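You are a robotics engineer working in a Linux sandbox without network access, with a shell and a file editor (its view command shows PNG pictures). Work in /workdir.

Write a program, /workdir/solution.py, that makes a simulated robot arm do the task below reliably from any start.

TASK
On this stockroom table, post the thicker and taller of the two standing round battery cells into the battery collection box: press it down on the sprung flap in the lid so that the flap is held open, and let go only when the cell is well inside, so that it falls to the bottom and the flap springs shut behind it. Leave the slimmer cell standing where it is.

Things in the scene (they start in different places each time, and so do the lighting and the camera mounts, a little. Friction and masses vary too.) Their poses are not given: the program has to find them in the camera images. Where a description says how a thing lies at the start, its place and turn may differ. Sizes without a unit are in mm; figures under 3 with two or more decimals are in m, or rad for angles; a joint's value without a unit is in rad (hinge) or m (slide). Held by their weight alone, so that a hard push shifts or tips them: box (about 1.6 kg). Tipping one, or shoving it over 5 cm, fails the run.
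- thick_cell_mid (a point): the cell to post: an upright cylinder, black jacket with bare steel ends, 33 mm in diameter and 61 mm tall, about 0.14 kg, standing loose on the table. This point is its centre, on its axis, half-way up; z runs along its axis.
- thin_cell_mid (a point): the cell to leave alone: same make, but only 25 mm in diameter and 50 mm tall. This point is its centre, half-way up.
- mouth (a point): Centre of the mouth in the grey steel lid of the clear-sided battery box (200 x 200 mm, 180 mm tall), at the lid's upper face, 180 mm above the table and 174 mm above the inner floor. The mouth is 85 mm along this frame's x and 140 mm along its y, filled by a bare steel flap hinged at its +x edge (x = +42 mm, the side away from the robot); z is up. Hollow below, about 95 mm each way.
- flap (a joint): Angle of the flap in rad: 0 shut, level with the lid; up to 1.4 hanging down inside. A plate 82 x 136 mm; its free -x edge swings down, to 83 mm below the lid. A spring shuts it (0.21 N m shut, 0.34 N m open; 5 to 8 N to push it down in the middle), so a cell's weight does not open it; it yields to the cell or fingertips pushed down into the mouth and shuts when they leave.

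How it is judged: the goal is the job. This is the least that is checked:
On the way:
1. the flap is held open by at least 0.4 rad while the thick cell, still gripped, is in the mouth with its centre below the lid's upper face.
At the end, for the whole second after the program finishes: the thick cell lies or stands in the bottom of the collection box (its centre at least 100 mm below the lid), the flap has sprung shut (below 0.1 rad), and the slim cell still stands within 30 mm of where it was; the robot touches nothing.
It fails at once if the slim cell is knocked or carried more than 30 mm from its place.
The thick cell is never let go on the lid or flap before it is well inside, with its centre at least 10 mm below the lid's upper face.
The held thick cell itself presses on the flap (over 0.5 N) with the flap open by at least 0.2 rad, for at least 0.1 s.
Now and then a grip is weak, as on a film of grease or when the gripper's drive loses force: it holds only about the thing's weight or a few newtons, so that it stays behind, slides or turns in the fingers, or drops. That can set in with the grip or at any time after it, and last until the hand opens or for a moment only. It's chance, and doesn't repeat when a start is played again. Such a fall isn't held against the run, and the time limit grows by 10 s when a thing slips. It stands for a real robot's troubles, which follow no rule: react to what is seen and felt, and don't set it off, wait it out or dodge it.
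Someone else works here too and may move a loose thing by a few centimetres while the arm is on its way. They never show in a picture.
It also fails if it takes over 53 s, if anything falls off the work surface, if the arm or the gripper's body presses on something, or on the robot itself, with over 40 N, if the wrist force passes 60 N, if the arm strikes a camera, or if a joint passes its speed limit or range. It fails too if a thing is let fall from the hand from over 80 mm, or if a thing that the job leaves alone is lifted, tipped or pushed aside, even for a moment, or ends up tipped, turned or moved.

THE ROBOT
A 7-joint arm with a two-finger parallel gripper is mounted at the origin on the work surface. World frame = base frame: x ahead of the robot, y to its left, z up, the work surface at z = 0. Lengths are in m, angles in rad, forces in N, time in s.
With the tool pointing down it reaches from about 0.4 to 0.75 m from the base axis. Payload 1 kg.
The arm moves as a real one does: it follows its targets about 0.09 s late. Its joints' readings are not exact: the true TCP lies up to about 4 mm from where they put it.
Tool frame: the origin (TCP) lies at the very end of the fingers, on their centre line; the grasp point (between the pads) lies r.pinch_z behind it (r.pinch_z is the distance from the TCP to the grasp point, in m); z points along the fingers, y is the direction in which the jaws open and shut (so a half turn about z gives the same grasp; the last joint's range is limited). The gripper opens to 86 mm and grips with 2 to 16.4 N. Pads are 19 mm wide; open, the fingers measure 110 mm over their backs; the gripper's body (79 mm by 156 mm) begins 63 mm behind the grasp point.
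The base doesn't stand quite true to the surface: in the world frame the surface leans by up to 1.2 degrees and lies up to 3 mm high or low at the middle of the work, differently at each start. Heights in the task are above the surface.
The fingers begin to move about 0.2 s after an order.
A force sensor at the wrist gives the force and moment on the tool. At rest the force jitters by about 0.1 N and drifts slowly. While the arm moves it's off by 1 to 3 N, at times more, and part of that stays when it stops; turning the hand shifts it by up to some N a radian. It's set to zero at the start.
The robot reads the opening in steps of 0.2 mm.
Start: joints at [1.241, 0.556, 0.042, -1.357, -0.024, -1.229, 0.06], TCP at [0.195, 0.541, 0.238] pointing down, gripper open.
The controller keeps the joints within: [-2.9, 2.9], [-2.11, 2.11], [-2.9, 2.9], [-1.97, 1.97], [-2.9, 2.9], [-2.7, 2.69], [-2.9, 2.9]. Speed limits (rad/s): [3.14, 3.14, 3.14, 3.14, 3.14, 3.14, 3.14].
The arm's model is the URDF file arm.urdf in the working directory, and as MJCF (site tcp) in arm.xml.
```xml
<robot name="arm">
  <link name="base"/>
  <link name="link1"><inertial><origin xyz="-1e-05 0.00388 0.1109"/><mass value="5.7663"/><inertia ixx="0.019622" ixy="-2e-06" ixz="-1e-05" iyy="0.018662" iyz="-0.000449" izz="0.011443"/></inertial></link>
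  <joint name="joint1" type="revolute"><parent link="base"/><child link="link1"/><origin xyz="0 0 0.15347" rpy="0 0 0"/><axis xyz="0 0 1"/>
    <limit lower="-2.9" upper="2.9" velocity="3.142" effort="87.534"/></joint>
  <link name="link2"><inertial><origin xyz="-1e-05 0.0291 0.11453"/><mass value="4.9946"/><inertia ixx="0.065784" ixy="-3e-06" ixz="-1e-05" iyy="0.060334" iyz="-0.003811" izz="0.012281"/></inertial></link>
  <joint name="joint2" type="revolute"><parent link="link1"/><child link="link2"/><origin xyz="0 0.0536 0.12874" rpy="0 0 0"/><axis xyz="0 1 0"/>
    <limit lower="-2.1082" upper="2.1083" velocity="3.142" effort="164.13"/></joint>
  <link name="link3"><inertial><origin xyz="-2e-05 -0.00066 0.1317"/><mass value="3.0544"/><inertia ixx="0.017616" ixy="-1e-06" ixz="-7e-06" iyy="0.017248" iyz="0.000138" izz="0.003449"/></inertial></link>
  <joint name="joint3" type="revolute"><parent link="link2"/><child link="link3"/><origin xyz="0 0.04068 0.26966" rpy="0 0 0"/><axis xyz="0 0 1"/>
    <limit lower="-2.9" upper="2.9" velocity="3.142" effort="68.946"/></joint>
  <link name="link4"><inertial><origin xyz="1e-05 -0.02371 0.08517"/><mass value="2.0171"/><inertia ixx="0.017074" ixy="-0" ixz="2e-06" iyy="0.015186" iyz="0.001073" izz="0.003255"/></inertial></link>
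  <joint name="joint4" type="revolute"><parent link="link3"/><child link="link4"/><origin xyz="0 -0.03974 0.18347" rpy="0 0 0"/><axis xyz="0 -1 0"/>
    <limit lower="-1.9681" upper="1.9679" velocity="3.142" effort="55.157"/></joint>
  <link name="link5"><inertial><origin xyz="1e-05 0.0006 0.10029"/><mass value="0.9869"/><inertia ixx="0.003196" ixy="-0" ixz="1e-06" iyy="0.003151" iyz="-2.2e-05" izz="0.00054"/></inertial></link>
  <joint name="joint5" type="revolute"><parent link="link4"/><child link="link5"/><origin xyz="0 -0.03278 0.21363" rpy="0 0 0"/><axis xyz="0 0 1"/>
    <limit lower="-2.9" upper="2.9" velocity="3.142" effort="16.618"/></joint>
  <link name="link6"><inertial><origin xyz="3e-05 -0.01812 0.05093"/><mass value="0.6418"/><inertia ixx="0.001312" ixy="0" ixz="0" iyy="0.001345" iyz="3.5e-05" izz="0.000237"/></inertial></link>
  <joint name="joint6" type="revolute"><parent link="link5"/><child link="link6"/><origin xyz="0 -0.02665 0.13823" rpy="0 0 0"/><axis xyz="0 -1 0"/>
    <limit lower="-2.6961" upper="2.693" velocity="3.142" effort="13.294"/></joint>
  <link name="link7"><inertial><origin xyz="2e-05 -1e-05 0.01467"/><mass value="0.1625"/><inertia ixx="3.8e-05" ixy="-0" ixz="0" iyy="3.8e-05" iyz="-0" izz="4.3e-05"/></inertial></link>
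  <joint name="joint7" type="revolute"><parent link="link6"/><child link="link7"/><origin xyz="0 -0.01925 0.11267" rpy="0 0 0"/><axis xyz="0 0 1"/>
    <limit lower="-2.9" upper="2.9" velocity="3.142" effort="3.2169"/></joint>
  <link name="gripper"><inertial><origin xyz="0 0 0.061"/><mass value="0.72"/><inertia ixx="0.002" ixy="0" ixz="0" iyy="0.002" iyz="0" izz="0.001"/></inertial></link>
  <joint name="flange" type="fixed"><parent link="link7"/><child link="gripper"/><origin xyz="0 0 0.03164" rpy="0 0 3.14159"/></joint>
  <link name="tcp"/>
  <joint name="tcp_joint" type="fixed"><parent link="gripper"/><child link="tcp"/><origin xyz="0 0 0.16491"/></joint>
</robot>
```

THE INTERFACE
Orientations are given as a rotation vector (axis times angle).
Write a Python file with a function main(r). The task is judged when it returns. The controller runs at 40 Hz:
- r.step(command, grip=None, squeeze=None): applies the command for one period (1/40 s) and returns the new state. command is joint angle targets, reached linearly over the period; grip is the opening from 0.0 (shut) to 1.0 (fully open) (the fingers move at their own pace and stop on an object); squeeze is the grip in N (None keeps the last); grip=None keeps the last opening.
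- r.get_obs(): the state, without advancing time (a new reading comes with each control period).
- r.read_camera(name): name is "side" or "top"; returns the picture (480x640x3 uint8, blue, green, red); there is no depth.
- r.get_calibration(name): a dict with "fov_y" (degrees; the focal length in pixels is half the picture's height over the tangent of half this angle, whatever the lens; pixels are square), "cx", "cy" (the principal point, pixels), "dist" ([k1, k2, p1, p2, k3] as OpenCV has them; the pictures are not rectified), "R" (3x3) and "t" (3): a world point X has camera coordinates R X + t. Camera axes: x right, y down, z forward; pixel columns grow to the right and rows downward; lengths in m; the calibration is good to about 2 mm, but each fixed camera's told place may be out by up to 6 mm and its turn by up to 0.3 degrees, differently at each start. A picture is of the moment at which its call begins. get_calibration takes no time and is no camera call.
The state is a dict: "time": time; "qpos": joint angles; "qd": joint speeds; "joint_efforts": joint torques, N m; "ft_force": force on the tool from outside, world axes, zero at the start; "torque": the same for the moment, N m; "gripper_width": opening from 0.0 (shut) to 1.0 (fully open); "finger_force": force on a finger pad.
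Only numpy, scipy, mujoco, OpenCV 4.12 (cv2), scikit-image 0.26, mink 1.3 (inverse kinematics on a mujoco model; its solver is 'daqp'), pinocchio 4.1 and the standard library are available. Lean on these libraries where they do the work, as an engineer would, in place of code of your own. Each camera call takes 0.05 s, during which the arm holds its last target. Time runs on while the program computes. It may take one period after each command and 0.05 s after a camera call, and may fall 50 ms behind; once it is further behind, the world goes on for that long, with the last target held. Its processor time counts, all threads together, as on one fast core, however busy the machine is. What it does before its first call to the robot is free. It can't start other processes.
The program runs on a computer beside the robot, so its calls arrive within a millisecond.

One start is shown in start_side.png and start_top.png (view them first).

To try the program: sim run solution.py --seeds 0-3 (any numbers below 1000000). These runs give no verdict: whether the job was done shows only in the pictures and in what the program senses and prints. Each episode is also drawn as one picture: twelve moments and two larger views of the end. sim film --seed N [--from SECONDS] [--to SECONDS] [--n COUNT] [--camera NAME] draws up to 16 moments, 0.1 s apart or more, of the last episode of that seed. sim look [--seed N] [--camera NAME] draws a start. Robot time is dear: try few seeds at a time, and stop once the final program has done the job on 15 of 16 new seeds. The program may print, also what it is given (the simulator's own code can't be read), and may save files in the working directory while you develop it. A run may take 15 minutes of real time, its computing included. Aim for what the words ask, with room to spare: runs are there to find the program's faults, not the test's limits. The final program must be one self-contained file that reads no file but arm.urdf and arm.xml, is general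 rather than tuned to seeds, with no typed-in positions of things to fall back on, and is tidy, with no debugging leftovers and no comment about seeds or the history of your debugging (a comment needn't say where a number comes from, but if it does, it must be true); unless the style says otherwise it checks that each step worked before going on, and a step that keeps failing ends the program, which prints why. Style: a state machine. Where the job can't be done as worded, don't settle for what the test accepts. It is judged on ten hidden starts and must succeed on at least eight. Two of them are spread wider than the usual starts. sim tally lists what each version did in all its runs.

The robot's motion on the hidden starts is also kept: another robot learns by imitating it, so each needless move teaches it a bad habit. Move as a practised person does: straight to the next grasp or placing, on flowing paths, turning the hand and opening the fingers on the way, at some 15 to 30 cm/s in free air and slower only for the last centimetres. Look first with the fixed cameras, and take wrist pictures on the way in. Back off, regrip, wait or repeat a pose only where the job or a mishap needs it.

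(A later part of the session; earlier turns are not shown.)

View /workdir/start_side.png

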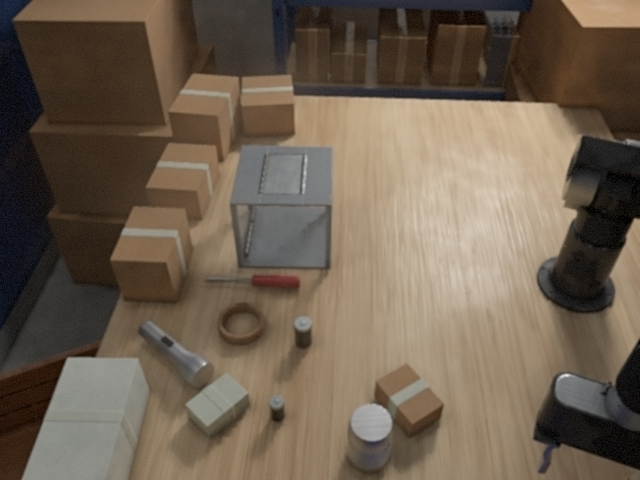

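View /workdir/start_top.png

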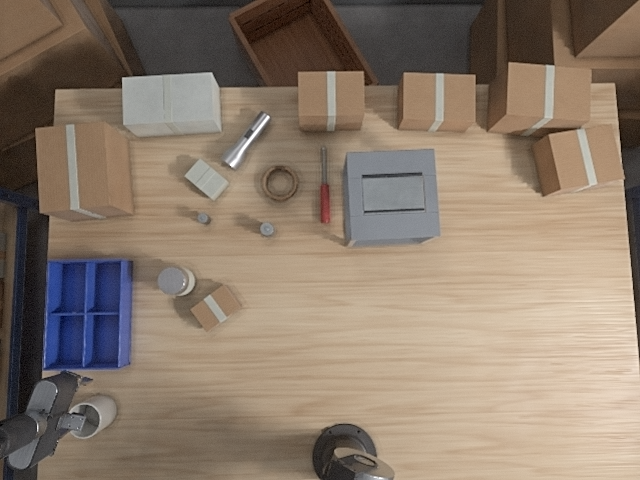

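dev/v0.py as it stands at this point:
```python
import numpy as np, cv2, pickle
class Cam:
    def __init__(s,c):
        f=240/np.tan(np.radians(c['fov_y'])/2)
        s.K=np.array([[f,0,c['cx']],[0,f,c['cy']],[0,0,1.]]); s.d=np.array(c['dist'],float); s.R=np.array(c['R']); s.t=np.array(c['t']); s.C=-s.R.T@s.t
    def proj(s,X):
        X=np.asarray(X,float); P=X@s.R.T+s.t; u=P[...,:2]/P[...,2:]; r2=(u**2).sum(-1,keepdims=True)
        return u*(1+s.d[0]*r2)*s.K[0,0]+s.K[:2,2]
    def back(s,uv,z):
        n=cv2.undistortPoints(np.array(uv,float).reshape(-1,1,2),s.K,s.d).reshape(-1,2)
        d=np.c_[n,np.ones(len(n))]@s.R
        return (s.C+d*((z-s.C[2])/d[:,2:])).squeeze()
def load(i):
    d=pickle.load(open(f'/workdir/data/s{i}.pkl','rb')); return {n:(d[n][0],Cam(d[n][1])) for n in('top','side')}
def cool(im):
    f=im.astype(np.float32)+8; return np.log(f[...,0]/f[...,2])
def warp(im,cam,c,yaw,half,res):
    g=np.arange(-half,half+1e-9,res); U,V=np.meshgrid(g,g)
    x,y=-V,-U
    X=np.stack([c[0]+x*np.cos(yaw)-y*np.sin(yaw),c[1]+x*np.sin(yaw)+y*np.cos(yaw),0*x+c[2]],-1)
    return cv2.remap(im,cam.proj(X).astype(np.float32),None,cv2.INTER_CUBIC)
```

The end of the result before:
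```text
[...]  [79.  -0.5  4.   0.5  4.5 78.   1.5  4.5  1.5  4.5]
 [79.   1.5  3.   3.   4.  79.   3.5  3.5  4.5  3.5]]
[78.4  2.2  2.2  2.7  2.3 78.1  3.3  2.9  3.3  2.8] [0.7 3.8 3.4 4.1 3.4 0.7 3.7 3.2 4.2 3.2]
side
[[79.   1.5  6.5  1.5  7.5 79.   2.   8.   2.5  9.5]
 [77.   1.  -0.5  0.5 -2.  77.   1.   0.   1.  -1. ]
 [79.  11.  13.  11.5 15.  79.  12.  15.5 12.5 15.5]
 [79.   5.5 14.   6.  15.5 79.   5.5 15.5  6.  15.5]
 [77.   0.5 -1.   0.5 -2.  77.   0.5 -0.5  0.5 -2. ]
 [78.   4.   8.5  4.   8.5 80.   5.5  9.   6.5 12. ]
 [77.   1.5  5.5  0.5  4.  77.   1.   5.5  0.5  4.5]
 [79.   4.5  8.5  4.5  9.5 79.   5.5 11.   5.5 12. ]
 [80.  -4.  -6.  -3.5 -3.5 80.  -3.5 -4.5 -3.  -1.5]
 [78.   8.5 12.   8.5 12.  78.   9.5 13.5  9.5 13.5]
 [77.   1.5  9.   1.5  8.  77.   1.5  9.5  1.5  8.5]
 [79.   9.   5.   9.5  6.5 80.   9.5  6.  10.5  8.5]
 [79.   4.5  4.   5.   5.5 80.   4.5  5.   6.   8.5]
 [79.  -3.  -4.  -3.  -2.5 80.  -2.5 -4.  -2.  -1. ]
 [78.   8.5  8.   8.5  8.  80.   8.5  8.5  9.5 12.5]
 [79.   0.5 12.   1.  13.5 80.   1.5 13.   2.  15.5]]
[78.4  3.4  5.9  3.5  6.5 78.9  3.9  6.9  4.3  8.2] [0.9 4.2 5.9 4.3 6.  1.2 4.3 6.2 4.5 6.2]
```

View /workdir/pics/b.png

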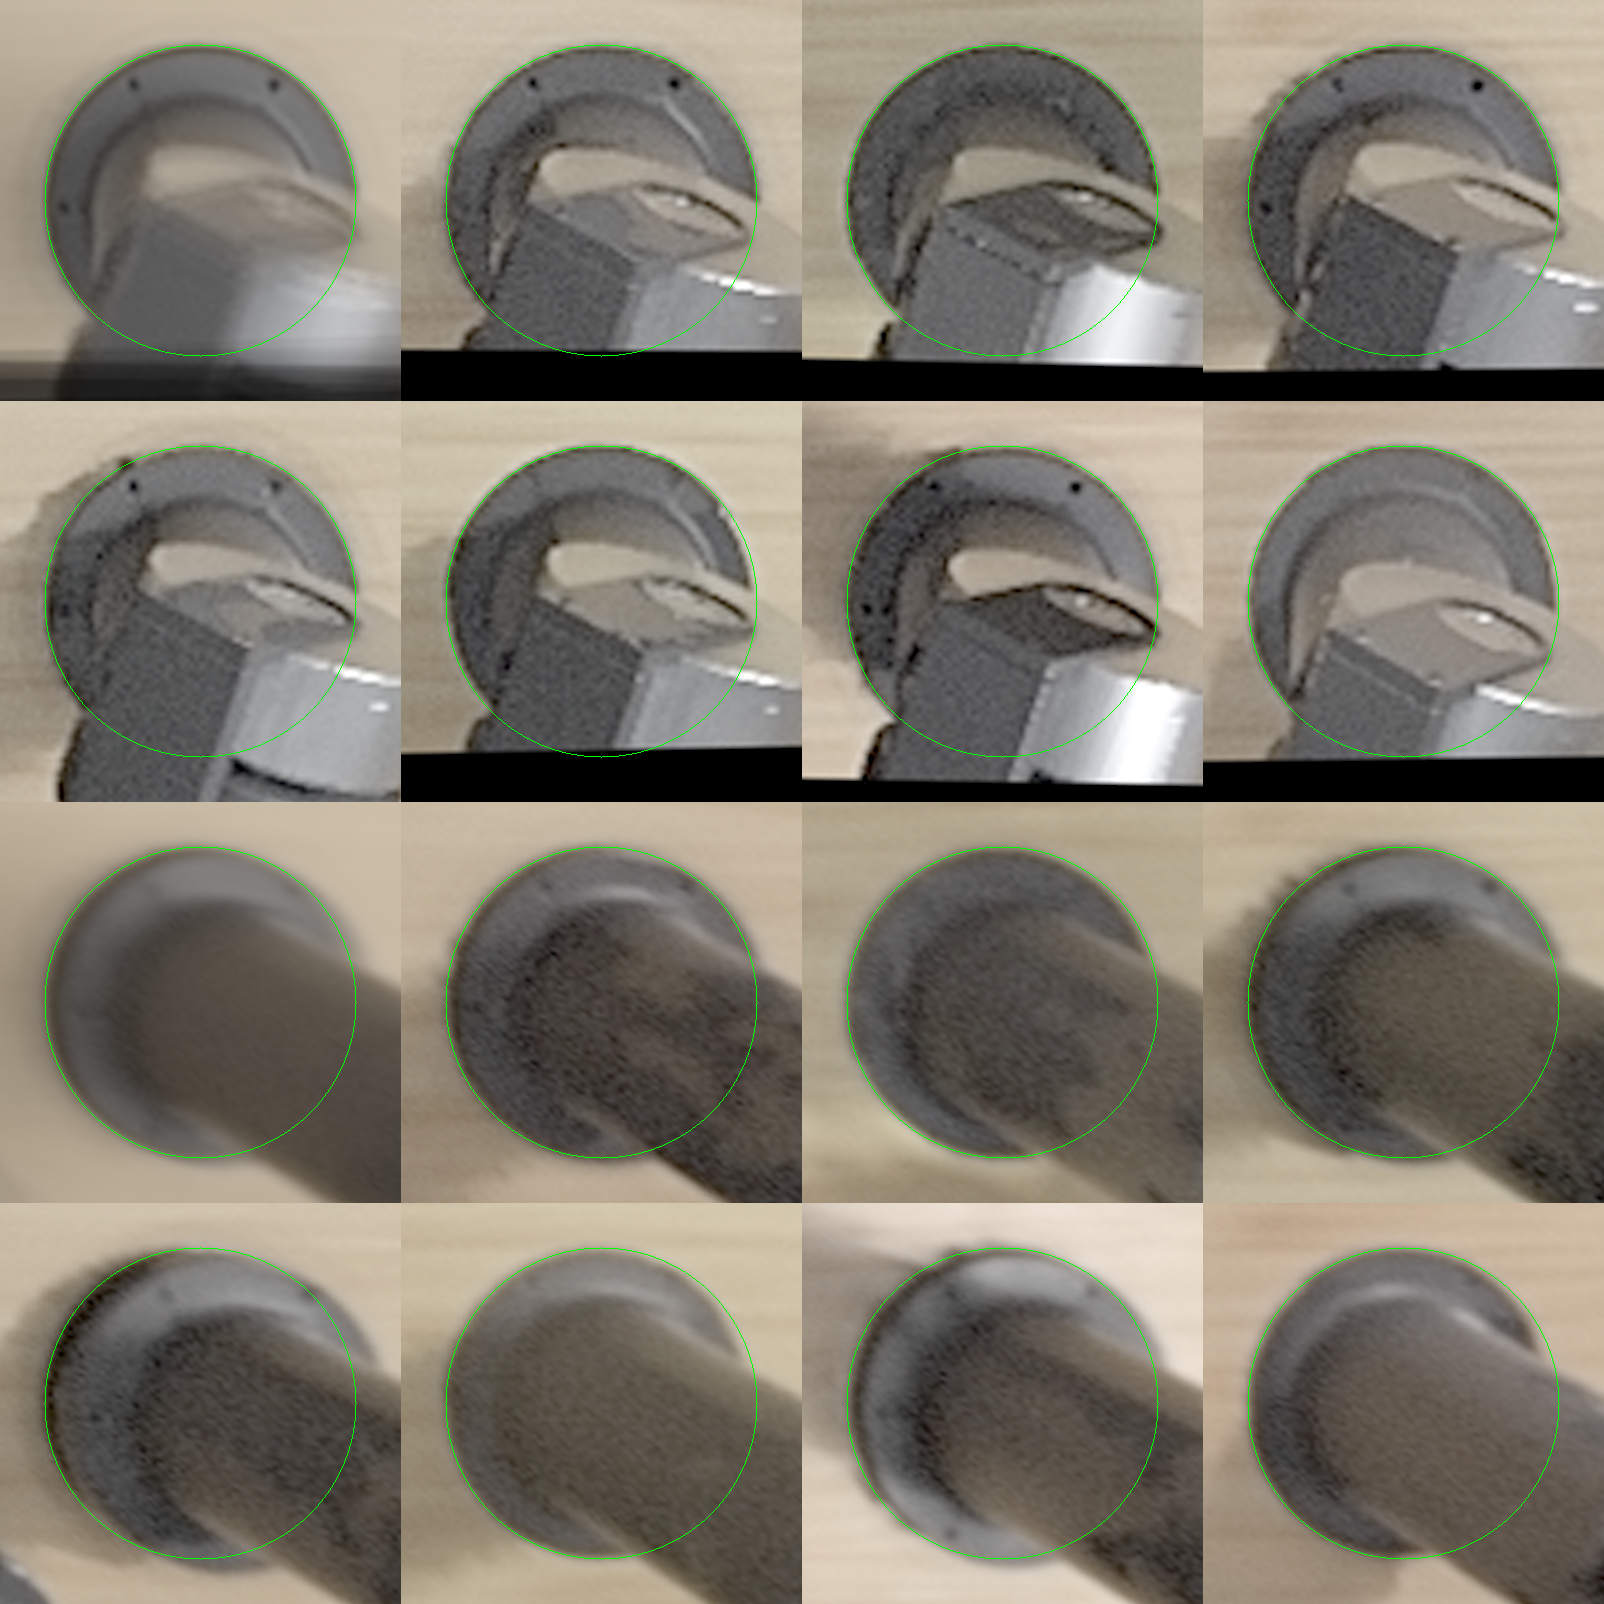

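```bash
cd /workdir; cat > dev/reach.py <<'E'
import mujoco,mink,numpy as np
from scipy.spatial.transform import Rotation as Ro
m=mujoco.MjModel.from_xml_path('arm.xml'); cfg=mink.Configuration(m)
task=mink.FrameTask('tcp','site',1.,.5,lm_damping=1e-3); post=mink.PostureTask(m,[0,0,1e-2,0,0,0,0]); damp=mink.DampingTask(m,1e-2)
q0=np.array([0,.556,0,-1.357,0,-1.229,0]); post.set_target(q0); lim=[mink.ConfigurationLimit(m)]
def t(p,yaw,pitch):
    cfg.update(q0)
    for s in np.r_[np.linspace(0,1,40),np.ones(20)]:
        R=Ro.from_euler('ZXY',[yaw*s,0,pitch*s]).as_matrix()@np.diag([1,-1,-1.])
        task.set_target(mink.SE3.from_rotation_and_translation(mink.SO3.from_matrix(R),np.array([.57,0,.24])*(1-s)+s*np.array(p)))
        cfg.integrate_inplace(mink.solve_ik(cfg,[task,post,damp],1.,'daqp',limits=lim),1.)
    return np.linalg.norm(task.compute_error(cfg)[:3])*1e3,cfg.q
np.set_printoptions(precision=2,suppress=True,linewidth=200)
for z in (.04,.115,.25,.3):
    print(z,[(r,round(t([r,0,z],0,0)[0])) for r in (.26,.3,.33,.36,.39,.42,.72,.75,.78,.81,.84)])
for yaw,pitch in ((0,.5),(0,-.5),(0,1.05),(0,-1.05),(1.57,.5),(1.57,-.5),(1.57,1.05),(1.57,-1.05),(0,.785),(0,-.785)):
    print(yaw,pitch,[(r,round(t([r,0,.04],yaw,pitch)[0])) for r in (.3,.35,.4,.45,.5,.55,.6,.65,.7,.75)],t([.5,0,.04],yaw,pitch)[1])
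E
python3 dev/reach.py
```

```text
0.04 [(0.26, 124), (0.3, 123), (0.33, 33), (0.36, 2), (0.39, 1), (0.42, 0), (0.72, 0), (0.75, 0), (0.78, 0), (0.81, 10), (0.84, 177)]
0.115 [(0.26, 286), (0.3, 89), (0.33, 3), (0.36, 1), (0.39, 0), (0.42, 0), (0.72, 0), (0.75, 0), (0.78, 0), (0.81, 21), (0.84, 56)]
0.25 [(0.26, 3), (0.3, 1), (0.33, 0), (0.36, 0), (0.39, 0), (0.42, 0), (0.72, 0), (0.75, 0), (0.78, 25), (0.81, 269), (0.84, 243)]
0.3 [(0.26, 1), (0.3, 0), (0.33, 0), (0.36, 0), (0.39, 0), (0.42, 0), (0.72, 0), (0.75, 14), (0.78, 71), (0.81, 157), (0.84, 273)]
0 0.5 [(0.3, 0), (0.35, 0), (0.4, 0), (0.45, 0), (0.5, 0), (0.55, 0), (0.6, 0), (0.65, 0), (0.7, 58), (0.75, 258)] [ 0.04  0.98  0.   -1.28  0.02 -1.38  0.03]
0 -0.5 [(0.3, 301), (0.35, 321), (0.4, 243), (0.45, 103), (0.5, 4), (0.55, 0), (0.6, 0), (0.65, 0), (0.7, 0), (0.75, 0)] [ 0.59  1.08 -1.02 -1.97  1.89 -0.8  -1.56]
0 1.05 [(0.3, 0), (0.35, 0), (0.4, 0), (0.45, 0), (0.5, 0), (0.55, 23), (0.6, 83), (0.65, 756), (0.7, 466), (0.75, 360)] [ 0.03  1.44  0.   -0.57  0.03 -2.19  0.03]
0 -1.05 [(0.3, 353), (0.35, 344), (0.4, 280), (0.45, 1273), (0.5, 260), (0.55, 908), (0.6, 226), (0.65, 251), (0.7, 0), (0.75, 0)] [ 2.28 -1.35 -1.8  -1.97  0.68  1.4  -1.61]
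1.57 0.5 [(0.3, 69), (0.35, 1), (0.4, 0), (0.45, 0), (0.5, 0), (0.55, 0), (0.6, 0), (0.65, 0), (0.7, 0), (0.75, 0)] [ 0.32  0.79 -0.   -1.83 -0.68 -0.81 -0.71]
1.57 -0.5 [(0.3, 31), (0.35, 1), (0.4, 0), (0.45, 0), (0.5, 0), (0.55, 0), (0.6, 0), (0.65, 0), (0.7, 0), (0.75, 0)] [-0.26  0.79  0.   -1.68  0.62 -0.92 -2.27]
1.57 1.05 [(0.3, 1), (0.35, 0), (0.4, 0), (0.45, 0), (0.5, 0), (0.55, 0), (0.6, 0), (0.65, 0), (0.7, 0), (0.75, 0)] [ 0.5   1.06 -0.   -1.68 -0.92 -1.27 -0.37]
1.57 -1.05 [(0.3, 14), (0.35, 0), (0.4, 0), (0.45, 0), (0.5, 0), (0.55, 0), (0.6, 0), (0.65, 0), (0.7, 0), (0.75, 0)] [-0.48  1.06  0.   -1.47  0.9  -1.39 -2.6 ]
0 0.785 [(0.3, 0), (0.35, 0), (0.4, 0), (0.45, 0), (0.5, 0), (0.55, 0), (0.6, 15), (0.65, 82), (0.7, 211), (0.75, 248)] [ 0.03  1.2   0.   -0.94  0.02 -1.79  0.03]
0 -0.785 [(0.3, 297), (0.35, 763), (0.4, 379), (0.45, 269), (0.5, 577), (0.55, 175), (0.6, 1), (0.65, 3), (0.7, 0), (0.75, 0)] [ 1.35 -0.01 -1.32 -1.97  2.45 -0.55 -2.2 ]
```

```bash
cd /workdir; cat > part_vision.py <<'E'
"""Post the thick battery cell through the sprung flap of the collection box.

The two fixed cameras find the cells and the box; their calibration is corrected against the
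robot's own base flange. A state machine then picks the thick cell up by its upper end, presses
it through the flap, lets go deep inside and checks the result. A cell that slips is found
again, stood up if it has fallen over, and gripped anew.
"""
import copy
from collections import deque, namedtuple

import cv2
import mink
import mujoco
import numpy as np
from scipy.optimize import least_squares
from scipy.spatial.transform import Rotation

cv2.setNumThreads(1)

Size = namedtuple("Size", "radius height")
THICK, SLIM = Size(0.0165, 0.061), Size(0.0125, 0.050)
LID_HALF, LID_HEIGHT, FLOOR_HEIGHT = 0.100, 0.180, 0.006
MOUTH_HALF = (0.0425, 0.070)
FLANGE_RADIUS, FLANGE_CENTRE = 0.078, np.array([0.0, 0.0, 0.003])
FLANGE_ARCS = {"top": (-70, 115), "side": (-20, 180)}  # degrees of its rim that each camera sees
UP = np.array([0.0, 0.0, 1.0])
CAMERAS = ("top", "side")


class Failure(Exception):
    """The job cannot go on; the message says why."""


def heading(angle):
    return np.array([np.cos(angle), np.sin(angle), 0.0])


def place(points, x, y, z, yaw):
    """Model points (n, 3) at each of the given poses: (..., n, 3)."""
    x, y, z, yaw = (v[..., None] for v in np.broadcast_arrays(x, y, z, yaw))
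    cos, sin = np.cos(yaw), np.sin(yaw)
    px, py, pz = points.T
    return np.stack([x + cos * px - sin * py, y + sin * px + cos * py, z + pz], axis=-1)


def grid(*axes):
    return [v.ravel() for v in np.meshgrid(*axes)]


def span(half, step):
    count = round(half / step)
    return step * np.arange(-count, count + 1)


# ---------------------------------------------------------------- pictures

class Camera:
    def __init__(self, calibration):
        self.focal = 240 / np.tan(np.radians(calibration["fov_y"]) / 2)
        self.centre = np.array([calibration["cx"], calibration["cy"]])
        self.dist = np.array(calibration["dist"], float)
        self.rotation = np.array(calibration["R"], float)
        self.position = -self.rotation.T @ np.array(calibration["t"], float)

    def corrected(self, error):
        """This camera shifted by error[:3] and turned by error[3:]."""
        other = copy.copy(self)
        other.position = self.position + error[:3]
        other.rotation = cv2.Rodrigues(error[3:])[0] @ self.rotation
        return other

    def project(self, points):
        local = (points - self.position) @ self.rotation.T
        x, y = local[..., 0] / local[..., 2], local[..., 1] / local[..., 2]
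        k1, k2, p1, p2, k3 = self.dist
        r2 = x * x + y * y
        radial = 1 + r2 * (k1 + r2 * (k2 + r2 * k3)) + 2 * (p1 * y + p2 * x)
        return self.focal * np.stack([x * radial + p2 * r2, y * radial + p1 * r2], -1) + self.centre

    def at_height(self, pixel, z):
        """The point at height z that is seen at the pixel."""
        matrix = np.diag([self.focal, self.focal, 1.0])
        matrix[:2, 2] = self.centre
        flat = cv2.undistortPoints(np.array([[pixel]], float), matrix, self.dist).ravel()
        ray = np.append(flat, 1.0) @ self.rotation
        return self.position + ray * (z - self.position[2]) / ray[2]

    def pixels_per_metre(self, point):
        return self.focal / ((point - self.position) @ self.rotation[2])


class Picture:
    """One camera picture as two channels: log brightness, and log blue/red, which is high on
    steel, low on wood and blind to shadows."""

    def __init__(self, name, camera, bgr):
        self.name, self.camera = name, camera
        blue, green, red = cv2.split(bgr.astype(np.float32) + 8)
        self.light = cv2.log((blue + green + red) / 3)
        self.cool = cv2.log(blue / red)
        self.warmth = red - blue

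    def sample(self, channel, points):
        """A channel's values where world points (m, n, 3) are seen."""
        pixels = self.camera.project(points).astype(np.float32)
        return cv2.remap(channel, pixels, None, cv2.INTER_LINEAR, borderMode=cv2.BORDER_REPLICATE)

    def shows(self, point, margin=0):
        pixel = self.camera.project(point)
        return bool(np.all((pixel >= margin) & (pixel < np.array([640, 480]) - margin)))

    def off_wood(self):
        """How much bluer each pixel is than the table top around it."""
        wood = np.median(self.cool[150:400:4, 150:500:4])
        small = cv2.resize(self.cool, None, fx=0.25, fy=0.25, interpolation=cv2.INTER_AREA)
        local = cv2.medianBlur(np.clip(128 + 200 * (small - wood), 0, 255).astype(np.uint8), 25)
        local = np.clip((local.astype(np.float32) - 128) / 200, -0.05, 0.08)
        return cv2.GaussianBlur(self.cool, (0, 0), 1.0) - wood - cv2.resize(local, (640, 480))


def find_flange(picture):
    """Pixel of the centre of the robot's base flange, a grey disc on warm wood."""
    rim = np.array([heading(a) for a in np.radians(np.linspace(*FLANGE_ARCS[picture.name], 40))])
    warmth = cv2.GaussianBlur(picture.warmth, (0, 0), 0.7)
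    best = FLANGE_CENTRE
    for half, step in ((0.024, 0.002), (0.002, 0.0005)):
        x, y = grid(best[0] + span(half, step), best[1] + span(half, step))
        outside, inside = (picture.sample(warmth, place(rim * (FLANGE_RADIUS + d), x, y, best[2], 0))
                           for d in (0.002, -0.002))
        k = np.argmax((outside - inside).mean(axis=1))
        best = np.array([x[k], y[k], best[2]])
    return picture.camera.project(best)


def rectangle(half_x, half_y, grow, count=6):
    """Points along a rectangle's four sides, each side moved outward by grow."""
    along = np.linspace(-0.85, 0.85, count)
    return np.array([p for s in (1, -1) for t in along
                     for p in ((s * (half_x + grow), t * half_y, 0), (t * half_x, s * (half_y + grow), 0))])


def lid_score(picture, x, y, z, yaw):
    """How well the lid's outline and the dark bars along the mouth fit at each pose."""
    def at(channel, points):
        return picture.sample(channel, place(points, x, y, z, yaw))

    both = cv2.merge([picture.light, 2 * picture.cool])
    step = at(both, rectangle(LID_HALF, LID_HALF, 0.003)) - at(both, rectangle(LID_HALF, LID_HALF, -0.003))
    outline = np.tanh(np.linalg.norm(step, axis=-1) / 0.6).mean(axis=1)
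    bars = np.array([(bar, t, 0) for bar in (0.044, -0.035) for t in np.linspace(-0.06, 0.06, 5)])
    before, on, after = (at(picture.light, bars + (d, 0, 0)) for d in (-0.008, 0, 0.008))
    return outline + 0.5 * np.tanh((np.minimum(before, after) - on) / 0.5).mean(axis=1)


def fit_lid(picture, centre, yaw, reach, turn):
    """Best lid pose within reach and turn of a guess: (score, centre, yaw)."""
    for half, step, half_yaw, step_yaw in ((reach, 0.004, turn, 0.05), (0.004, 0.001, min(turn, 0.04), 0.01)):
        x, y, a = grid(centre[0] + span(half, step), centre[1] + span(half, step), yaw + span(half_yaw, step_yaw))
        scores = lid_score(picture, x, y, centre[2], a)
        k = np.argmax(scores)
        centre, yaw = np.array([x[k], y[k], centre[2]]), a[k]
    return scores[k], centre, yaw


def find_lid(top):
    """Search the top picture for the lid: (centre, yaw), its x axis pointing away from the robot."""
    grey = (top.off_wood() > 0.22) & (top.cool < 0.45)
    core = cv2.distanceTransform(grey.astype(np.uint8), cv2.DIST_L2, 5) > 35
    guesses = [top.camera.at_height(c, LID_HEIGHT)
               for c in cv2.connectedComponentsWithStats(core.astype(np.uint8))[3][1:]]
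    fits = [fit_lid(top, g, 0.0, 0.032, 1.2) for g in guesses if 0.25 < np.hypot(*g[:2]) < 0.85]
    score, centre, yaw = max(fits, key=lambda fit: fit[0], default=(0, None, None))
    if score < 0.5:
        raise Failure("the collection box is not to be seen")
    return centre, yaw


def cell_outline(camera, size, centre, axis):
    """Pixel polygons of a whole cell and of the steel end that faces the camera."""
    axis = axis if axis @ (camera.position - centre) > 0 else -axis
    across = np.cross(axis, (0.6, 0.8, 0.0) if abs(axis[2]) > 0.7 else UP)
    across /= np.linalg.norm(across)
    angles = np.linspace(0, 2 * np.pi, 24, endpoint=False)[:, None]
    rim = centre + size.radius * (np.cos(angles) * across + np.sin(angles) * np.cross(axis, across))
    near, band, far = (camera.project(rim + axis * d)
                       for d in (size.height / 2, size.height / 2 - 0.002, -size.height / 2))
    return [cv2.convexHull(np.vstack([near, other]).astype(np.float32))[:, 0] for other in (far, band)]


def match_cell(picture, size, centre, axis=UP, reach=0.01):
    """Match a drawn cell (dark jacket, steel end) within reach of a guess: (score, pixel of its centre)."""
    camera = picture.camera
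    if not picture.shows(centre + axis * size.height / 2, 4):
        return 0.0, None
    pixel = camera.project(centre)
    polygons = cell_outline(camera, size, centre, axis)
    corner = np.floor(polygons[0].min(axis=0)).astype(int) - 5
    width, height = np.ceil(polygons[0].max(axis=0)).astype(int) + 6 - corner
    shapes = []
    for polygon in polygons:
        fine = np.zeros((4 * height, 4 * width), np.float32)
        cv2.fillConvexPoly(fine, np.round((polygon - corner) * 64 + 24).astype(np.int32), 1.0, shift=4)
        shapes.append(cv2.resize(fine, (width, height), interpolation=cv2.INTER_AREA))
    body, end = shapes
    near = cv2.dilate(body, cv2.getStructuringElement(cv2.MORPH_ELLIPSE, (9, 9)))
    near[max(480 - corner[1], 0):] = 0
    template = cv2.merge([cv2.GaussianBlur(-0.9 * (body - end), (0, 0), 0.8),
                          cv2.GaussianBlur(0.8 * end + 0.1 * body, (0, 0), 1.2)])
    weight = cv2.merge([near * (1 - cv2.dilate(end, np.ones((3, 3)))), near])

    pad = int(np.ceil(reach * camera.pixels_per_metre(centre))) + 1
    window = np.ix_(np.clip(corner[1] + np.arange(-pad, height + pad), 0, 479),
                    np.clip(corner[0] + np.arange(-pad, width + pad), 0, 639))
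    seen = cv2.merge([picture.light[window], 2 * picture.cool[window]])
    scores = cv2.matchTemplate(seen - seen.mean(axis=(0, 1)), template, cv2.TM_CCOEFF_NORMED, mask=weight)
    scores = np.nan_to_num(scores, nan=0.0, posinf=0.0, neginf=0.0)
    _, score, _, (col, row) = cv2.minMaxLoc(scores[1:-1, 1:-1])
    around = scores[row:row + 3, col:col + 3]
    fraction = [np.clip((a - c) / min(2 * (a - 2 * b + c), -1e-6), -0.5, 0.5) for a, b, c in (around[1], around[:, 1])]
    return score, pixel + (col + 1 - pad, row + 1 - pad) + fraction


def find_standing_cells(top, side):
    """Pixels of the thick and the slim cell's centres in each picture that shows them."""
    blue = top.off_wood()
    spots = cv2.GaussianBlur(blue, (0, 0), 2.5) - cv2.GaussianBlur(blue, (0, 0), 6.0)
    peaks = np.argwhere((spots == cv2.dilate(spots, np.ones((9, 9)))) & (spots > 0.06) & (blue > 0.12))
    rated = {THICK: [], SLIM: []}
    for row, col in peaks:
        end = top.camera.at_height((col, row), THICK.height)
        if not (0.25 < np.hypot(*end[:2]) < 0.85 and end[0] > 0.1):
            continue
        for size in rated:
            guess = top.camera.at_height((col, row), size.height) - UP * size.height / 2
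            from_top, pixel = match_cell(top, size, guess, reach=0.005)
            if from_top < 0.55:
                continue
            centre = top.camera.at_height(pixel, size.height / 2)
            from_side, side_pixel = match_cell(side, size, centre, reach=0.018)
            pixels = {"top": pixel, "side": side_pixel} if from_side > 0.6 else {"top": pixel}
            rated[size].append((from_top + max(from_side, 0.6), centre, pixels))
    pairs = [(a[0] + b[0], a, b) for a in rated[THICK] for b in rated[SLIM] if np.linalg.norm(a[1] - b[1]) > 0.025]
    if not pairs:
        raise Failure("two standing cells are not to be seen")
    _, thick, slim = max(pairs, key=lambda pair: pair[0])
    DEBUG.update(rated=rated)
    return thick[2], slim[2]
DEBUG={}

# ---------------------------------------------------------------- the scene

class Scene:
    """Where things are, in the robot's frame."""

    def __init__(self, pictures):
        told = {name: picture.camera for name, picture in pictures.items()}
        flange = {name: find_flange(picture) for name, picture in pictures.items()}
        for name, picture in pictures.items():
            shift = told[name].at_height(flange[name], FLANGE_CENTRE[2]) - FLANGE_CENTRE
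            picture.camera = told[name].corrected(np.append(-shift, np.zeros(3)))
        top, side = pictures["top"], pictures["side"]
        mouth, self.box_yaw = find_lid(top)
        score, from_side, _ = fit_lid(side, mouth, self.box_yaw, 0.02, 0.0)
        lid = {"top": top.camera.project(mouth), "side": side.camera.project(from_side)}
        thick, slim = find_standing_cells(top, side)
        self.thick, self.slim, self.mouth = self._adjust(
            told, flange, [(thick, THICK.height / 2), (slim, SLIM.height / 2), (lid, LID_HEIGHT)])
        for name, picture in pictures.items():
            picture.camera = self.cameras[name]
        self.first = pictures
        DEBUG.update(side_score=score)

    def _adjust(self, told, flange, sightings):
        """Solve for both cameras' errors, the table's plane and the things' places together."""
        guesses = np.array([told["top"].at_height(pixels["top"], z)[:2] for pixels, z in sightings])
        self.middle = guesses.mean(axis=0)
        spread = np.r_[[0.003] * 3, [0.002] * 3, [0.003] * 3, [0.002] * 3, 0.009, 0.009, 0.0025]

        def apply(x):
            error = x[:15] * spread
            self.cameras = {name: told[name].corrected(e) for name, e in zip(CAMERAS, error[:12].reshape(2, 6))}
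            self.plane = error[12:]
            places = guesses + 0.001 * x[15:].reshape(-1, 2)
            return [np.append(xy, self.table(xy) + z) for xy, (_, z) in zip(places, sightings)]

        def residuals(x):
            points = apply(x)
            misses = [(self.cameras[name].project(point) - pixel) / (0.4 if name == "top" else 0.7)
                      for point, pixels in zip([FLANGE_CENTRE, *points], [flange, *(s[0] for s in sightings)])
                      for name, pixel in pixels.items()]
            return np.concatenate([x[:15], *misses])

        fit = least_squares(residuals, np.zeros(15 + guesses.size), loss="soft_l1", f_scale=2.0, ftol=1e-4)
        DEBUG.update(res=fit.fun)
        return apply(fit.x)

    def table(self, point):
        """Height of the table top under a point."""
        return self.plane[:2] @ (point[:2] - self.middle) + self.plane[2]
E
cat > dev/tv.py <<'E'
import sys,pickle,time; sys.path.insert(0,'/workdir')
from part_vision import *
np.set_printoptions(precision=1,suppress=True,linewidth=220)
T=[]
for i in range(16):
    d=pickle.load(open(f'/workdir/data/s{i}.pkl','rb')); t=time.process_time()
    P={n:Picture(n,Camera(d[n][1]),d[n][0]) for n in CAMERAS}
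    s=Scene(P); t=time.process_time()-t
    print(i,f'{t:.2f}s',s.thick*1e3,s.slim*1e3,s.mouth*1e3,round(s.box_yaw,2),s.plane*1e3,'side lid %.2f'%DEBUG['side_score'])
    print('    ',[[round(a[0],2) for a in sorted(v,key=lambda a:-a[0])[:4]] for v in DEBUG['rated'].values()],DEBUG['res'][15:])
    r=[]
    for size,c in((THICK,s.thick),(SLIM,s.slim)):
      for n in CAMERAS:
        cam=s.cameras[n]; u=cam.project(c)
        w=cv2.warpAffine(d[n][0],np.array([[5,0,120-5*u[0]],[0,5,120-5*u[1]]]),(240,240),flags=cv2.INTER_CUBIC)
        for p in cell_outline(cam,size,c,UP): cv2.polylines(w,[np.int32(np.round((p-u)*5+120))],True,(0,255,0))
        r.append(w)
    T.append(np.hstack(r))
cv2.imwrite('/workdir/pics/t.png',np.hstack([np.vstack(T[:8]),np.vstack(T[8:])]))
E
python3 dev/tv.py
```

View /workdir/pics/t.png

```text
0 5.75s [560.6 429.   34. ] [462.4 181.8  25.6] [ 528.1 -248.1  175.8] -0.44 [ 1.4 11.3 -0. ] side lid 0.63
     [[1.87, 1.51, 1.22, 1.21], [1.7, 1.64, 1.25, 1.24]] [ 0.1  0.2 -0.2 -0.1  0.3  0.2 -0.2  0.3 -0.2  0.5 -0.6 -0.3 -0.1 -0.5  0.9 -0.1]
1 4.52s [553.6 178.4  27.3] [483.2 161.5  21.8] [ 636.9 -143.   177.8] 0.4 [-0.1 -3.2 -2.9] side lid 0.73
     [[1.8, 1.57, 1.2, 1.16], [1.83, 1.67, 1.21, 1.16]] [ 0.9 -0.3 -0.1  1.3 -0.4 -0.1  0.2 -0.7  0.  -0.1  0.2  0.  -0.   0.2 -0.3 -0.1]
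2 1.77s [528.8 412.9  34.1] [470.2 183.   25.6] [ 604.5 -264.8  174.4] -0.38 [-1.  13.3 -0.4] side lid 0.53
     [[1.83, 1.51, 1.24, 1.18], [1.69, 1.62, 1.22, 1.18]] [ 0.1  0.5 -0.1 -0.4  0.2 -0.   0.   0.3 -0.1  0.2 -0.3 -0.1 -0.1 -0.5  1.  -0.3]
3 1.84s [464.6 287.8  31.4] [430.7 147.9  27. ] [ 513.9 -336.5  186. ] -0.18 [ 1.7 -8.   3. ] side lid 0.71
     [[1.74, 1.51, 1.24, 1.19], [1.67, 1.6, 1.27, 1.21]] [-0.5  0.1 -0.  -1.6  0.3  0.2 -0.3  0.4 -0.2  0.  -0.  -0.3  0.3 -0.3  0.5  1. ]
4 1.92s [443.7 201.4  27.3] [617.8 300.5  21.1] [ 479.7 -161.8  178.6] -0.01 [-1.  -5.1 -2.9] side lid 0.55
     [[1.8, 1.56, 1.23, 1.2], [1.79, 1.57, 1.25, 1.21]] [ 0.8 -0.4  0.3  1.3 -0.3  0.5 -0.6 -0.4 -0.3  0.1 -0.1 -0.4  0.  -0.2  0.3  0.1]
5 1.90s [421.3 198.4  29.7] [482.6 326.6  25.8] [ 534.2 -117.8  175.1] -0.19 [-1.2 12.7 -1.6] side lid 0.52
     [[1.76, 1.48, 1.18, 1.18], [1.77, 1.65, 1.22, 1.18]] [ 0.3  0.3 -0.4  0.2 -0.1  0.1 -0.1 -0.2  0.2  0.1 -0.1  0.3 -0.3 -0.5  0.9 -0.7]
6 1.73s [605.5 109.9  29.2] [662.4 382.6  23.1] [ 634.7 -156.8  179.3] -0.12 [ 1.3 -2.2 -1.3] side lid 0.78
     [[1.76, 1.5, 1.18, 1.17], [1.72, 1.48, 1.21, 1.2]] [ 0.1 -0.2 -0.1  0.5 -0.6  0.5 -0.6 -1.3  0.1 -0.8  0.8  0.3  0.1  0.2 -0.3  0.4]
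7 2.16s [499.  250.3  30.8] [460.7 117.5  25.4] [560.6 -93.3 180.6] -0.25 [ 0.8 -0.5  0.4] side lid 0.60
     [[1.78, 1.68, 1.22, 1.2], [1.86, 1.51, 1.24, 1.21]] [-0.2  0.6 -0.5 -0.4  0.1 -0.   0.   0.2 -0.1 -0.1  0.2 -0.2  0.1 -0.3  0.5  0.3]
8 1.85s [552.3 215.8  29.9] [534.3 323.9  24.2] [ 641.9 -110.5  179.9] 0.26 [ 0.6 -1.6 -0.5] side lid 0.54
     [[1.81, 1.62, 1.21, 1.2], [1.79, 1.44, 1.26, 1.24]] [-0.1 -0.2 -0.2  0.6 -0.4  0.3 -0.4 -0.6  0.1  0.4 -0.4  0.2  0.1 -0.6  1.   0.3]
9 1.65s [398.7 269.   26.2] [472.3 249.3  20.8] [ 524.3 -286.4  177.5] 0.25 [ 0.1 -3.3 -3.7] side lid 0.62
     [[1.81, 1.55, 1.18, 1.16], [1.78, 1.61, 1.2, 1.2]] [ 0.8  0.1  0.4  0.5 -0.1  0.1 -0.2 -0.1 -0.4  0.4 -0.4 -0.7 -0.  -0.2  0.4 -0.1]
10 1.89s [467.3 279.1  28.5] [413.9 105.1  22.2] [ 632.9 -189.7  175.5] -0.32 [-1.7  4.6 -3.1] side lid 0.38
     [[1.82, 1.63, 1.24, 1.2], [1.78, 1.6, 1.21, 1.2]] [ 0.5  0.1 -0.3  0.5 -0.1  0.4 -0.4 -0.1 -0.2  0.3 -0.4 -0.3 -0.2 -0.7  1.4 -0.4]
11 1.80s [369.  252.6  29.8] [591.6 350.1  24.5] [ 397.9 -300.2  181.6] -0.42 [ 2.7 -4.1  0.1] side lid 0.49
     [[1.8, 1.59, 1.18, 1.17], [1.81, 1.56, 1.21, 1.2]] [-0.1  0.3 -0.4 -0.2 -0.3 -0.2  0.3 -0.4  0.2  0.  -0.   0.2  0.1 -0.4  0.8  0.4]
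12 1.79s [502.4 355.4  28. ] [360.4 141.3  24.8] [419.6 -69.5 182.1] -0.3 [  0.1 -10.9  -0.2] side lid 0.63
     [[1.82, 1.52, 1.21, 1.18], [1.73, 1.64, 1.2, 1.18]] [ 0.4  0.5 -0.5 -0.  -0.2  0.2 -0.2 -0.3 -0.3 -0.2  0.3 -0.5  0.3 -0.5  0.8  0.9]
13 1.66s [551.7 238.9  29.6] [429.5 195.6  24.3] [ 626.8 -191.   177.2] -0.21 [-2.7  4.1 -1.5] side lid 0.73
     [[1.76, 1.51, 1.19, 1.16], [1.72, 1.58, 1.24, 1.18]] [ 0.5  0.4 -0.3  1.  -0.2  0.  -0.  -0.3  0.2  0.  -0.   0.2 -0.2 -0.   0.1 -0.5]
Traceback (most recent call last):
  File "/workdir/dev/tv.py", line 8, in <module>
    s=Scene(P); t=time.process_time()-t
  File "/workdir/part_vision.py", line 262, in __init__
    mouth, self.box_yaw = find_lid(top)
                          ~~~~~~~~^^^^^
  File "/workdir/part_vision.py", line 174, in find_lid
    raise Failure("the collection box is not to be seen")
part_vision.Failure: the collection box is not to be seen
```

```text
The path /workdir/pics/t.png does not exist. Please provide a valid path.
```

```bash
cd /workdir; python3 - <<'E'
s=open('part_vision.py').read()
a=s.index('def rectangle('); b=s.index('def cell_outline')
new='''def lid_template(step):
    """The lid seen from above at step metres a pixel, rows along its x. Its channels weigh
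    edges across x, edges across y, the dark bars along the mouth, and steel grey."""
    x, y = np.meshgrid(*[span(LID_HALF + 0.004, step)] * 2, indexing="ij")

    def lines(across, along, places, half):
        return sum(np.maximum(1 - abs(across - p) / step, 0) for p in places) * (abs(along) < half)

    def unit(weights):
        return weights / weights.sum()

    sides, mouth_y = (-LID_HALF, LID_HALF), MOUTH_HALF[1]
    border = abs(np.maximum(abs(x), abs(y)) - LID_HALF + 0.012) < 0.008
    return np.dstack([0.4 * unit(lines(x, y, sides, LID_HALF)),
                      0.4 * unit(lines(y, x, sides, LID_HALF)) + 0.1 * unit(lines(y, x, (-mouth_y, mouth_y), 0.035)),
                      0.5 * unit(lines(x, y, (0.044, -0.035), mouth_y - 0.002)),
                      -1.0 * unit(border)]).astype(np.float32)


def best_lid_pose(picture, centre, yaws, reach, step):
    template = lid_template(step)
    offsets = span(LID_HALF + 0.004 + reach, step)
    wide = span(1.42 * offsets[-1], step)
    x, y = np.meshgrid(centre[0] + wide, centre[1] + wide, indexing="ij")
    plan = picture.sample(cv2.merge([picture.light, 2 * picture.cool]), np.dstack([x, y, 0 * x + centre[2]]))
    grey = np.median(plan[np.hypot(x - centre[0], y - centre[1]) < 0.07][:, 1])
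    gap, bar_gap = round(0.0031 / step), round(0.008 / step)
    fits = []
    for yaw in yaws:
        turn = cv2.getRotationMatrix2D(((len(wide) - 1) / 2,) * 2, -np.degrees(yaw), 1.0)
        turn[:, 2] -= (len(wide) - len(offsets)) / 2
        view = cv2.warpAffine(plan, turn, (len(offsets),) * 2)
        light, cool = cv2.split(view)
        edges = [cv2.magnitude(*cv2.split(np.roll(view, gap, k) - np.roll(view, -gap, k))) for k in (0, 1)]
        bars = np.minimum(np.roll(light, bar_gap, 0), np.roll(light, -bar_gap, 0)) - light
        features = np.tanh(2 * cv2.merge([*edges, bars, np.maximum(grey - cool - 0.3, 0)]))
        _, score, _, (col, row) = cv2.minMaxLoc(cv2.matchTemplate(features, template, cv2.TM_CCORR))
        along, across = offsets[[row, col]] + LID_HALF + 0.004
        fits.append((score, centre + along * heading(yaw) + across * heading(yaw + np.pi / 2), yaw))
    return max(fits, key=lambda fit: fit[0])


def fit_lid(picture, centre, yaw, reach, turn):
    """Best lid pose within reach and turn of a guess: (score, centre, yaw)."""
    _, centre, yaw = best_lid_pose(picture, centre, yaw + span(turn, 0.06), reach, 0.004)
    return best_lid_pose(picture, centre, yaw + span(min(turn, 0.045), 0.015), 0.008, 0.001)


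def find_lid(top):
    """Search the top picture for the lid: (centre, yaw), its x axis pointing away from the robot."""
    grey = (top.off_wood() > 0.22) & (top.cool < 0.45)
    core = cv2.distanceTransform(grey.astype(np.uint8), cv2.DIST_L2, 5) > 35
    guesses = [top.camera.at_height(c, LID_HEIGHT)
               for c in cv2.connectedComponentsWithStats(core.astype(np.uint8))[3][1:]]
    fits = [fit_lid(top, g, 0.0, 0.04, 1.4) for g in guesses if 0.25 < np.hypot(*g[:2]) < 0.85]
    score, centre, yaw = max(fits, key=lambda fit: fit[0], default=(0, None, None))
    DEBUG.update(top_score=[round(f[0],2) for f in fits])
    if score < 0.4:
        raise Failure("the collection box is not to be seen")
    return centre, yaw


'''
open('part_vision.py','w').write(s[:a]+new+s[b:])
E
sed -i "s/'side lid %.2f'%DEBUG\['side_score'\]/DEBUG['top_score'],'side lid %.2f'%DEBUG['side_score']/" dev/tv.py
export OMP_NUM_THREADS=1 OPENBLAS_NUM_THREADS=1; python3 -m cProfile -s cumtime dev/tv.py | head -75
```

View /workdir/pics/t.png

```text
0 2.71s [560.6 428.9  33.6] [462.4 181.7  25.4] [ 528.5 -248.4  175.9] -0.45 [ 1.3 10.6 -0.2] [0.88] side lid 0.59
     [[1.87, 1.51, 1.22, 1.21], [1.7, 1.64, 1.25, 1.24]] [ 0.2  0.1 -0.1 -0.   0.3  0.1 -0.2  0.3 -0.2  0.4 -0.5 -0.3 -0.1 -0.3  0.6 -0.2]
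1 2.49s [553.6 178.2  27.1] [483.2 161.4  21.7] [ 636.7 -142.5  177.8] 0.4 [ 0.1 -3.7 -3. ] [0.79] side lid 0.71
     [[1.8, 1.57, 1.2, 1.16], [1.83, 1.67, 1.21, 1.16]] [ 0.9 -0.3 -0.   1.4 -0.5 -0.2  0.3 -0.8 -0.  -0.2  0.3  0.  -0.   0.4 -0.6 -0.1]
2 2.70s [529.  412.8  32.3] [470.1 182.9  25.3] [ 603.5 -263.   177.8] -0.38 [ 1.  6. -0.] [0.95] side lid 0.50
     [[1.83, 1.51, 1.24, 1.18], [1.69, 1.62, 1.22, 1.18]] [ 0.1  0.4  0.1 -0.5  0.3 -0.   0.   0.4 -0.3  0.  -0.  -0.5 -0.  -0.2  0.3  0. ]
3 2.70s [464.5 287.8  31.8] [430.7 147.9  27.1] [ 513.3 -339.5  184.8] -0.2 [ 1.3 -5.4  2.8] [0.89] side lid 0.66
     [[1.74, 1.51, 1.24, 1.19], [1.67, 1.6, 1.27, 1.21]] [-0.5  0.2 -0.1 -1.5  0.2  0.2 -0.3  0.3 -0.1  0.  -0.1 -0.2  0.2 -0.4  0.7  0.8]
4 2.72s [443.7 201.4  27.3] [617.8 300.5  21.1] [ 478.7 -161.8  178.6] 0.0 [-1.  -5.1 -2.9] [0.96] side lid 0.55
     [[1.8, 1.56, 1.23, 1.2], [1.79, 1.57, 1.25, 1.21]] [ 0.8 -0.4  0.3  1.3 -0.3  0.5 -0.6 -0.4 -0.3  0.1 -0.1 -0.4  0.  -0.2  0.3  0.1]
5 2.55s [421.3 198.5  29.9] [482.6 326.7  25.9] [ 534.1 -118.   175.4] -0.2 [-1.1 12.3 -1.4] [0.97] side lid 0.49
     [[1.76, 1.48, 1.18, 1.18], [1.77, 1.65, 1.22, 1.18]] [ 0.2  0.3 -0.5  0.2 -0.1  0.1 -0.2 -0.2  0.3  0.2 -0.2  0.3 -0.3 -0.7  1.2 -0.6]
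6 2.46s [605.5 110.   29.3] [662.4 382.6  23.4] [ 634.4 -156.   179.3] -0.12 [ 1.4 -1.8 -1.2] [0.86] side lid 0.73
     [[1.76, 1.5, 1.18, 1.17], [1.72, 1.48, 1.21, 1.2]] [ 0.1 -0.1 -0.2  0.4 -0.6  0.6 -0.8 -1.3  0.2 -0.7  0.7  0.3  0.1  0.  -0.1  0.4]
7 2.80s [499.  250.3  30.8] [460.7 117.5  25.5] [560.7 -93.  180.9] -0.26 [ 1.2 -1.6  0.6] [0.96] side lid 0.57
     [[1.78, 1.68, 1.22, 1.2], [1.86, 1.51, 1.24, 1.21]] [-0.2  0.6 -0.5 -0.5  0.1  0.  -0.   0.2 -0.2 -0.1  0.2 -0.3  0.1 -0.3  0.5  0.4]
8 2.59s [552.3 215.7  29.7] [534.3 323.8  24. ] [ 642.5 -110.5  179.7] 0.26 [ 0.5 -1.5 -0.7] [0.94] side lid 0.53
     [[1.81, 1.62, 1.21, 1.2], [1.79, 1.44, 1.26, 1.24]] [-0.1 -0.2 -0.2  0.7 -0.4  0.2 -0.3 -0.6  0.1  0.3 -0.4  0.1  0.1 -0.4  0.6  0.3]
9 2.38s [398.7 268.9  26.2] [472.3 249.2  20.6] [ 524.5 -288.5  175.7] 0.26 [-0.4 -0.2 -4.3] [0.91] side lid 0.59
     [[1.81, 1.55, 1.18, 1.16], [1.78, 1.61, 1.2, 1.2]] [ 0.8  0.1  0.4  0.6 -0.1  0.1 -0.1 -0.1 -0.4  0.3 -0.3 -0.6 -0.1 -0.2  0.3 -0.3]
10 2.57s [467.3 279.   28.2] [413.9 105.   22.1] [ 633.1 -188.9  175.8] -0.32 [-1.2  3.6 -3.1] [0.89] side lid 0.39
     [[1.82, 1.63, 1.24, 1.2], [1.78, 1.6, 1.21, 1.2]] [ 0.6  0.  -0.3  0.6 -0.1  0.3 -0.4 -0.1 -0.2  0.2 -0.3 -0.3 -0.2 -0.5  1.  -0.3]
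11 2.52s [369.  252.7  29.8] [591.6 350.1  24.4] [ 398.1 -299.2  182.2] -0.42 [ 2.8 -5.2  0.3] [0.94] side lid 0.48
     [[1.8, 1.59, 1.18, 1.17], [1.81, 1.56, 1.21, 1.2]] [-0.1  0.3 -0.4 -0.3 -0.3 -0.2  0.3 -0.4  0.2  0.1 -0.1  0.2  0.2 -0.5  0.9  0.4]
12 2.46s [502.4 355.4  28.1] [360.4 141.3  24.8] [419.8 -68.9 181.9] -0.3 [ -0.  -10.   -0.3] [0.94] side lid 0.60
     [[1.82, 1.52, 1.21, 1.18], [1.73, 1.64, 1.2, 1.18]] [ 0.4  0.5 -0.5 -0.  -0.2  0.2 -0.3 -0.3 -0.2 -0.2  0.3 -0.4  0.3 -0.5  0.9  0.8]
13 2.49s [551.7 238.9  29.5] [429.5 195.6  24.1] [ 626.8 -190.3  177.6] -0.21 [-2.4  2.8 -1.4] [0.85] side lid 0.68
     [[1.76, 1.51, 1.19, 1.16], [1.72, 1.58, 1.24, 1.18]] [ 0.5  0.3 -0.3  1.  -0.2  0.  -0.  -0.3  0.1 -0.   0.   0.2 -0.1  0.1 -0.1 -0.4]
         1903642 function calls (1885758 primitive calls) in 37.046 seconds

   Ordered by: cumulative time

   ncalls  tottime  percall  cumtime  percall filename:lineno(function)
    592/1    0.008    0.000   37.047   37.047 {built-in method builtins.exec}
        1    0.010    0.010   37.047   37.047 tv.py:1(<module>)
       15    0.001    0.000   36.027    2.402 part_vision.py:274(__init__)
     2417   30.974    0.013   30.974    0.013 {matchTemplate}
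       14    0.060    0.004   21.845    1.560 part_vision.py:242(find_standing_cells)
     1720    0.361    0.000   21.371    0.012 part_vision.py:209(match_cell)
       28    0.008    0.000   13.040    0.466 part_vision.py:177(fit_lid)
       56    0.288    0.005   13.030    0.233 part_vision.py:154(best_lid_pose)
       15    0.004    0.000   12.129    0.809 part_vision.py:183(find_lid)
       80    0.005    0.000    2.512    0.031 __init__.py:1(<module>)
    25782    0.701    0.000    0.938    0.000 part_vision.py:72(project)
       14    0.000    0.000    0.884    0.063 part_vision.py:292(_adjust)
       14    0.000    0.000    0.877    0.063 _util.py:684(inner)
       14    0.001    0.000    0.877    0.063 least_squares.py:266(least_squares)
       97    0.004    0.000    0.772    0.008 _numdiff.py:278(approx_derivative)
     1689    0.099    0.000    0.762    0.000 part_vision.py:197(cell_outline)
       14    0.000    0.000    0.762    0.054 trf.py:113(trf)
       14    0.004    0.000    0.762    0.054 trf.py:415(trf_no_bounds)
       97    0.009    0.000    0.757    0.008 _numdiff.py:663(_dense_difference)
     2134    0.004    0.000    0.746    0.000 _differentiable_functions.py:413(__call__)
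     2037    0.009    0.000    0.739    0.000 _numdiff.py:871(__call__)
     2134    0.004    0.000    0.738    0.000 least_squares.py:262(__call__)
     2134    0.064    0.000    0.734    0.000 part_vision.py:305(residuals)
    744/2    0.005    0.000    0.728    0.364 <frozen importlib._bootstrap>:1349(_find_and_load)
    742/2    0.004    0.000    0.728    0.364 <frozen importlib._bootstrap>:1304(_find_and_load_unlocked)
    689/2    0.003    0.000    0.728    0.364 <frozen importlib._bootstrap>:911(_load_unlocked)
    567/2    0.002    0.000    0.728    0.364 <frozen importlib._bootstrap_external>:1017(exec_module)
   1694/5    0.004    0.000    0.727    0.145 <frozen importlib._bootstrap>:480(_call_with_frames_removed)
        1    0.000    0.000    0.719    0.719 part_vision.py:1(<module>)
       97    0.000    0.000    0.676    0.007 _differentiable_functions.py:739(jac)
       97    0.001    0.000    0.674    0.007 _differentiable_functions.py:702(_update_jac)
       83    0.001    0.000    0.673    0.008 _differentiable_functions.py:438(__call__)
2183/1911    0.008    0.000    0.377    0.000 <frozen importlib._bootstrap>:1398(_handle_fromlist)
     2148    0.051    0.000    0.372    0.000 part_vision.py:298(apply)
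  509/107    0.001    0.000    0.369    0.003 {built-in method builtins.__import__}
      176    0.010    0.000    0.365    0.002 part_vision.py:103(sample)
        1    0.000    0.000    0.363    0.363 solve_ik.py:1(<module>)
     3422    0.093    0.000    0.296    0.000 part_vision.py:80(at_height)
     3378    0.087    0.000    0.274    0.000 numeric.py:1556(cross)
     4326    0.041    0.000    0.254    0.000 part_vision.py:65(corrected)
     6756    0.021    0.000    0.245    0.000 part_vision.py:204(<genexpr>)
        1    0.000    0.000    0.211    0.211 problem.py:1(<module>)
```

```text
The path /workdir/pics/t.png does not exist. Please provide a valid path.
```

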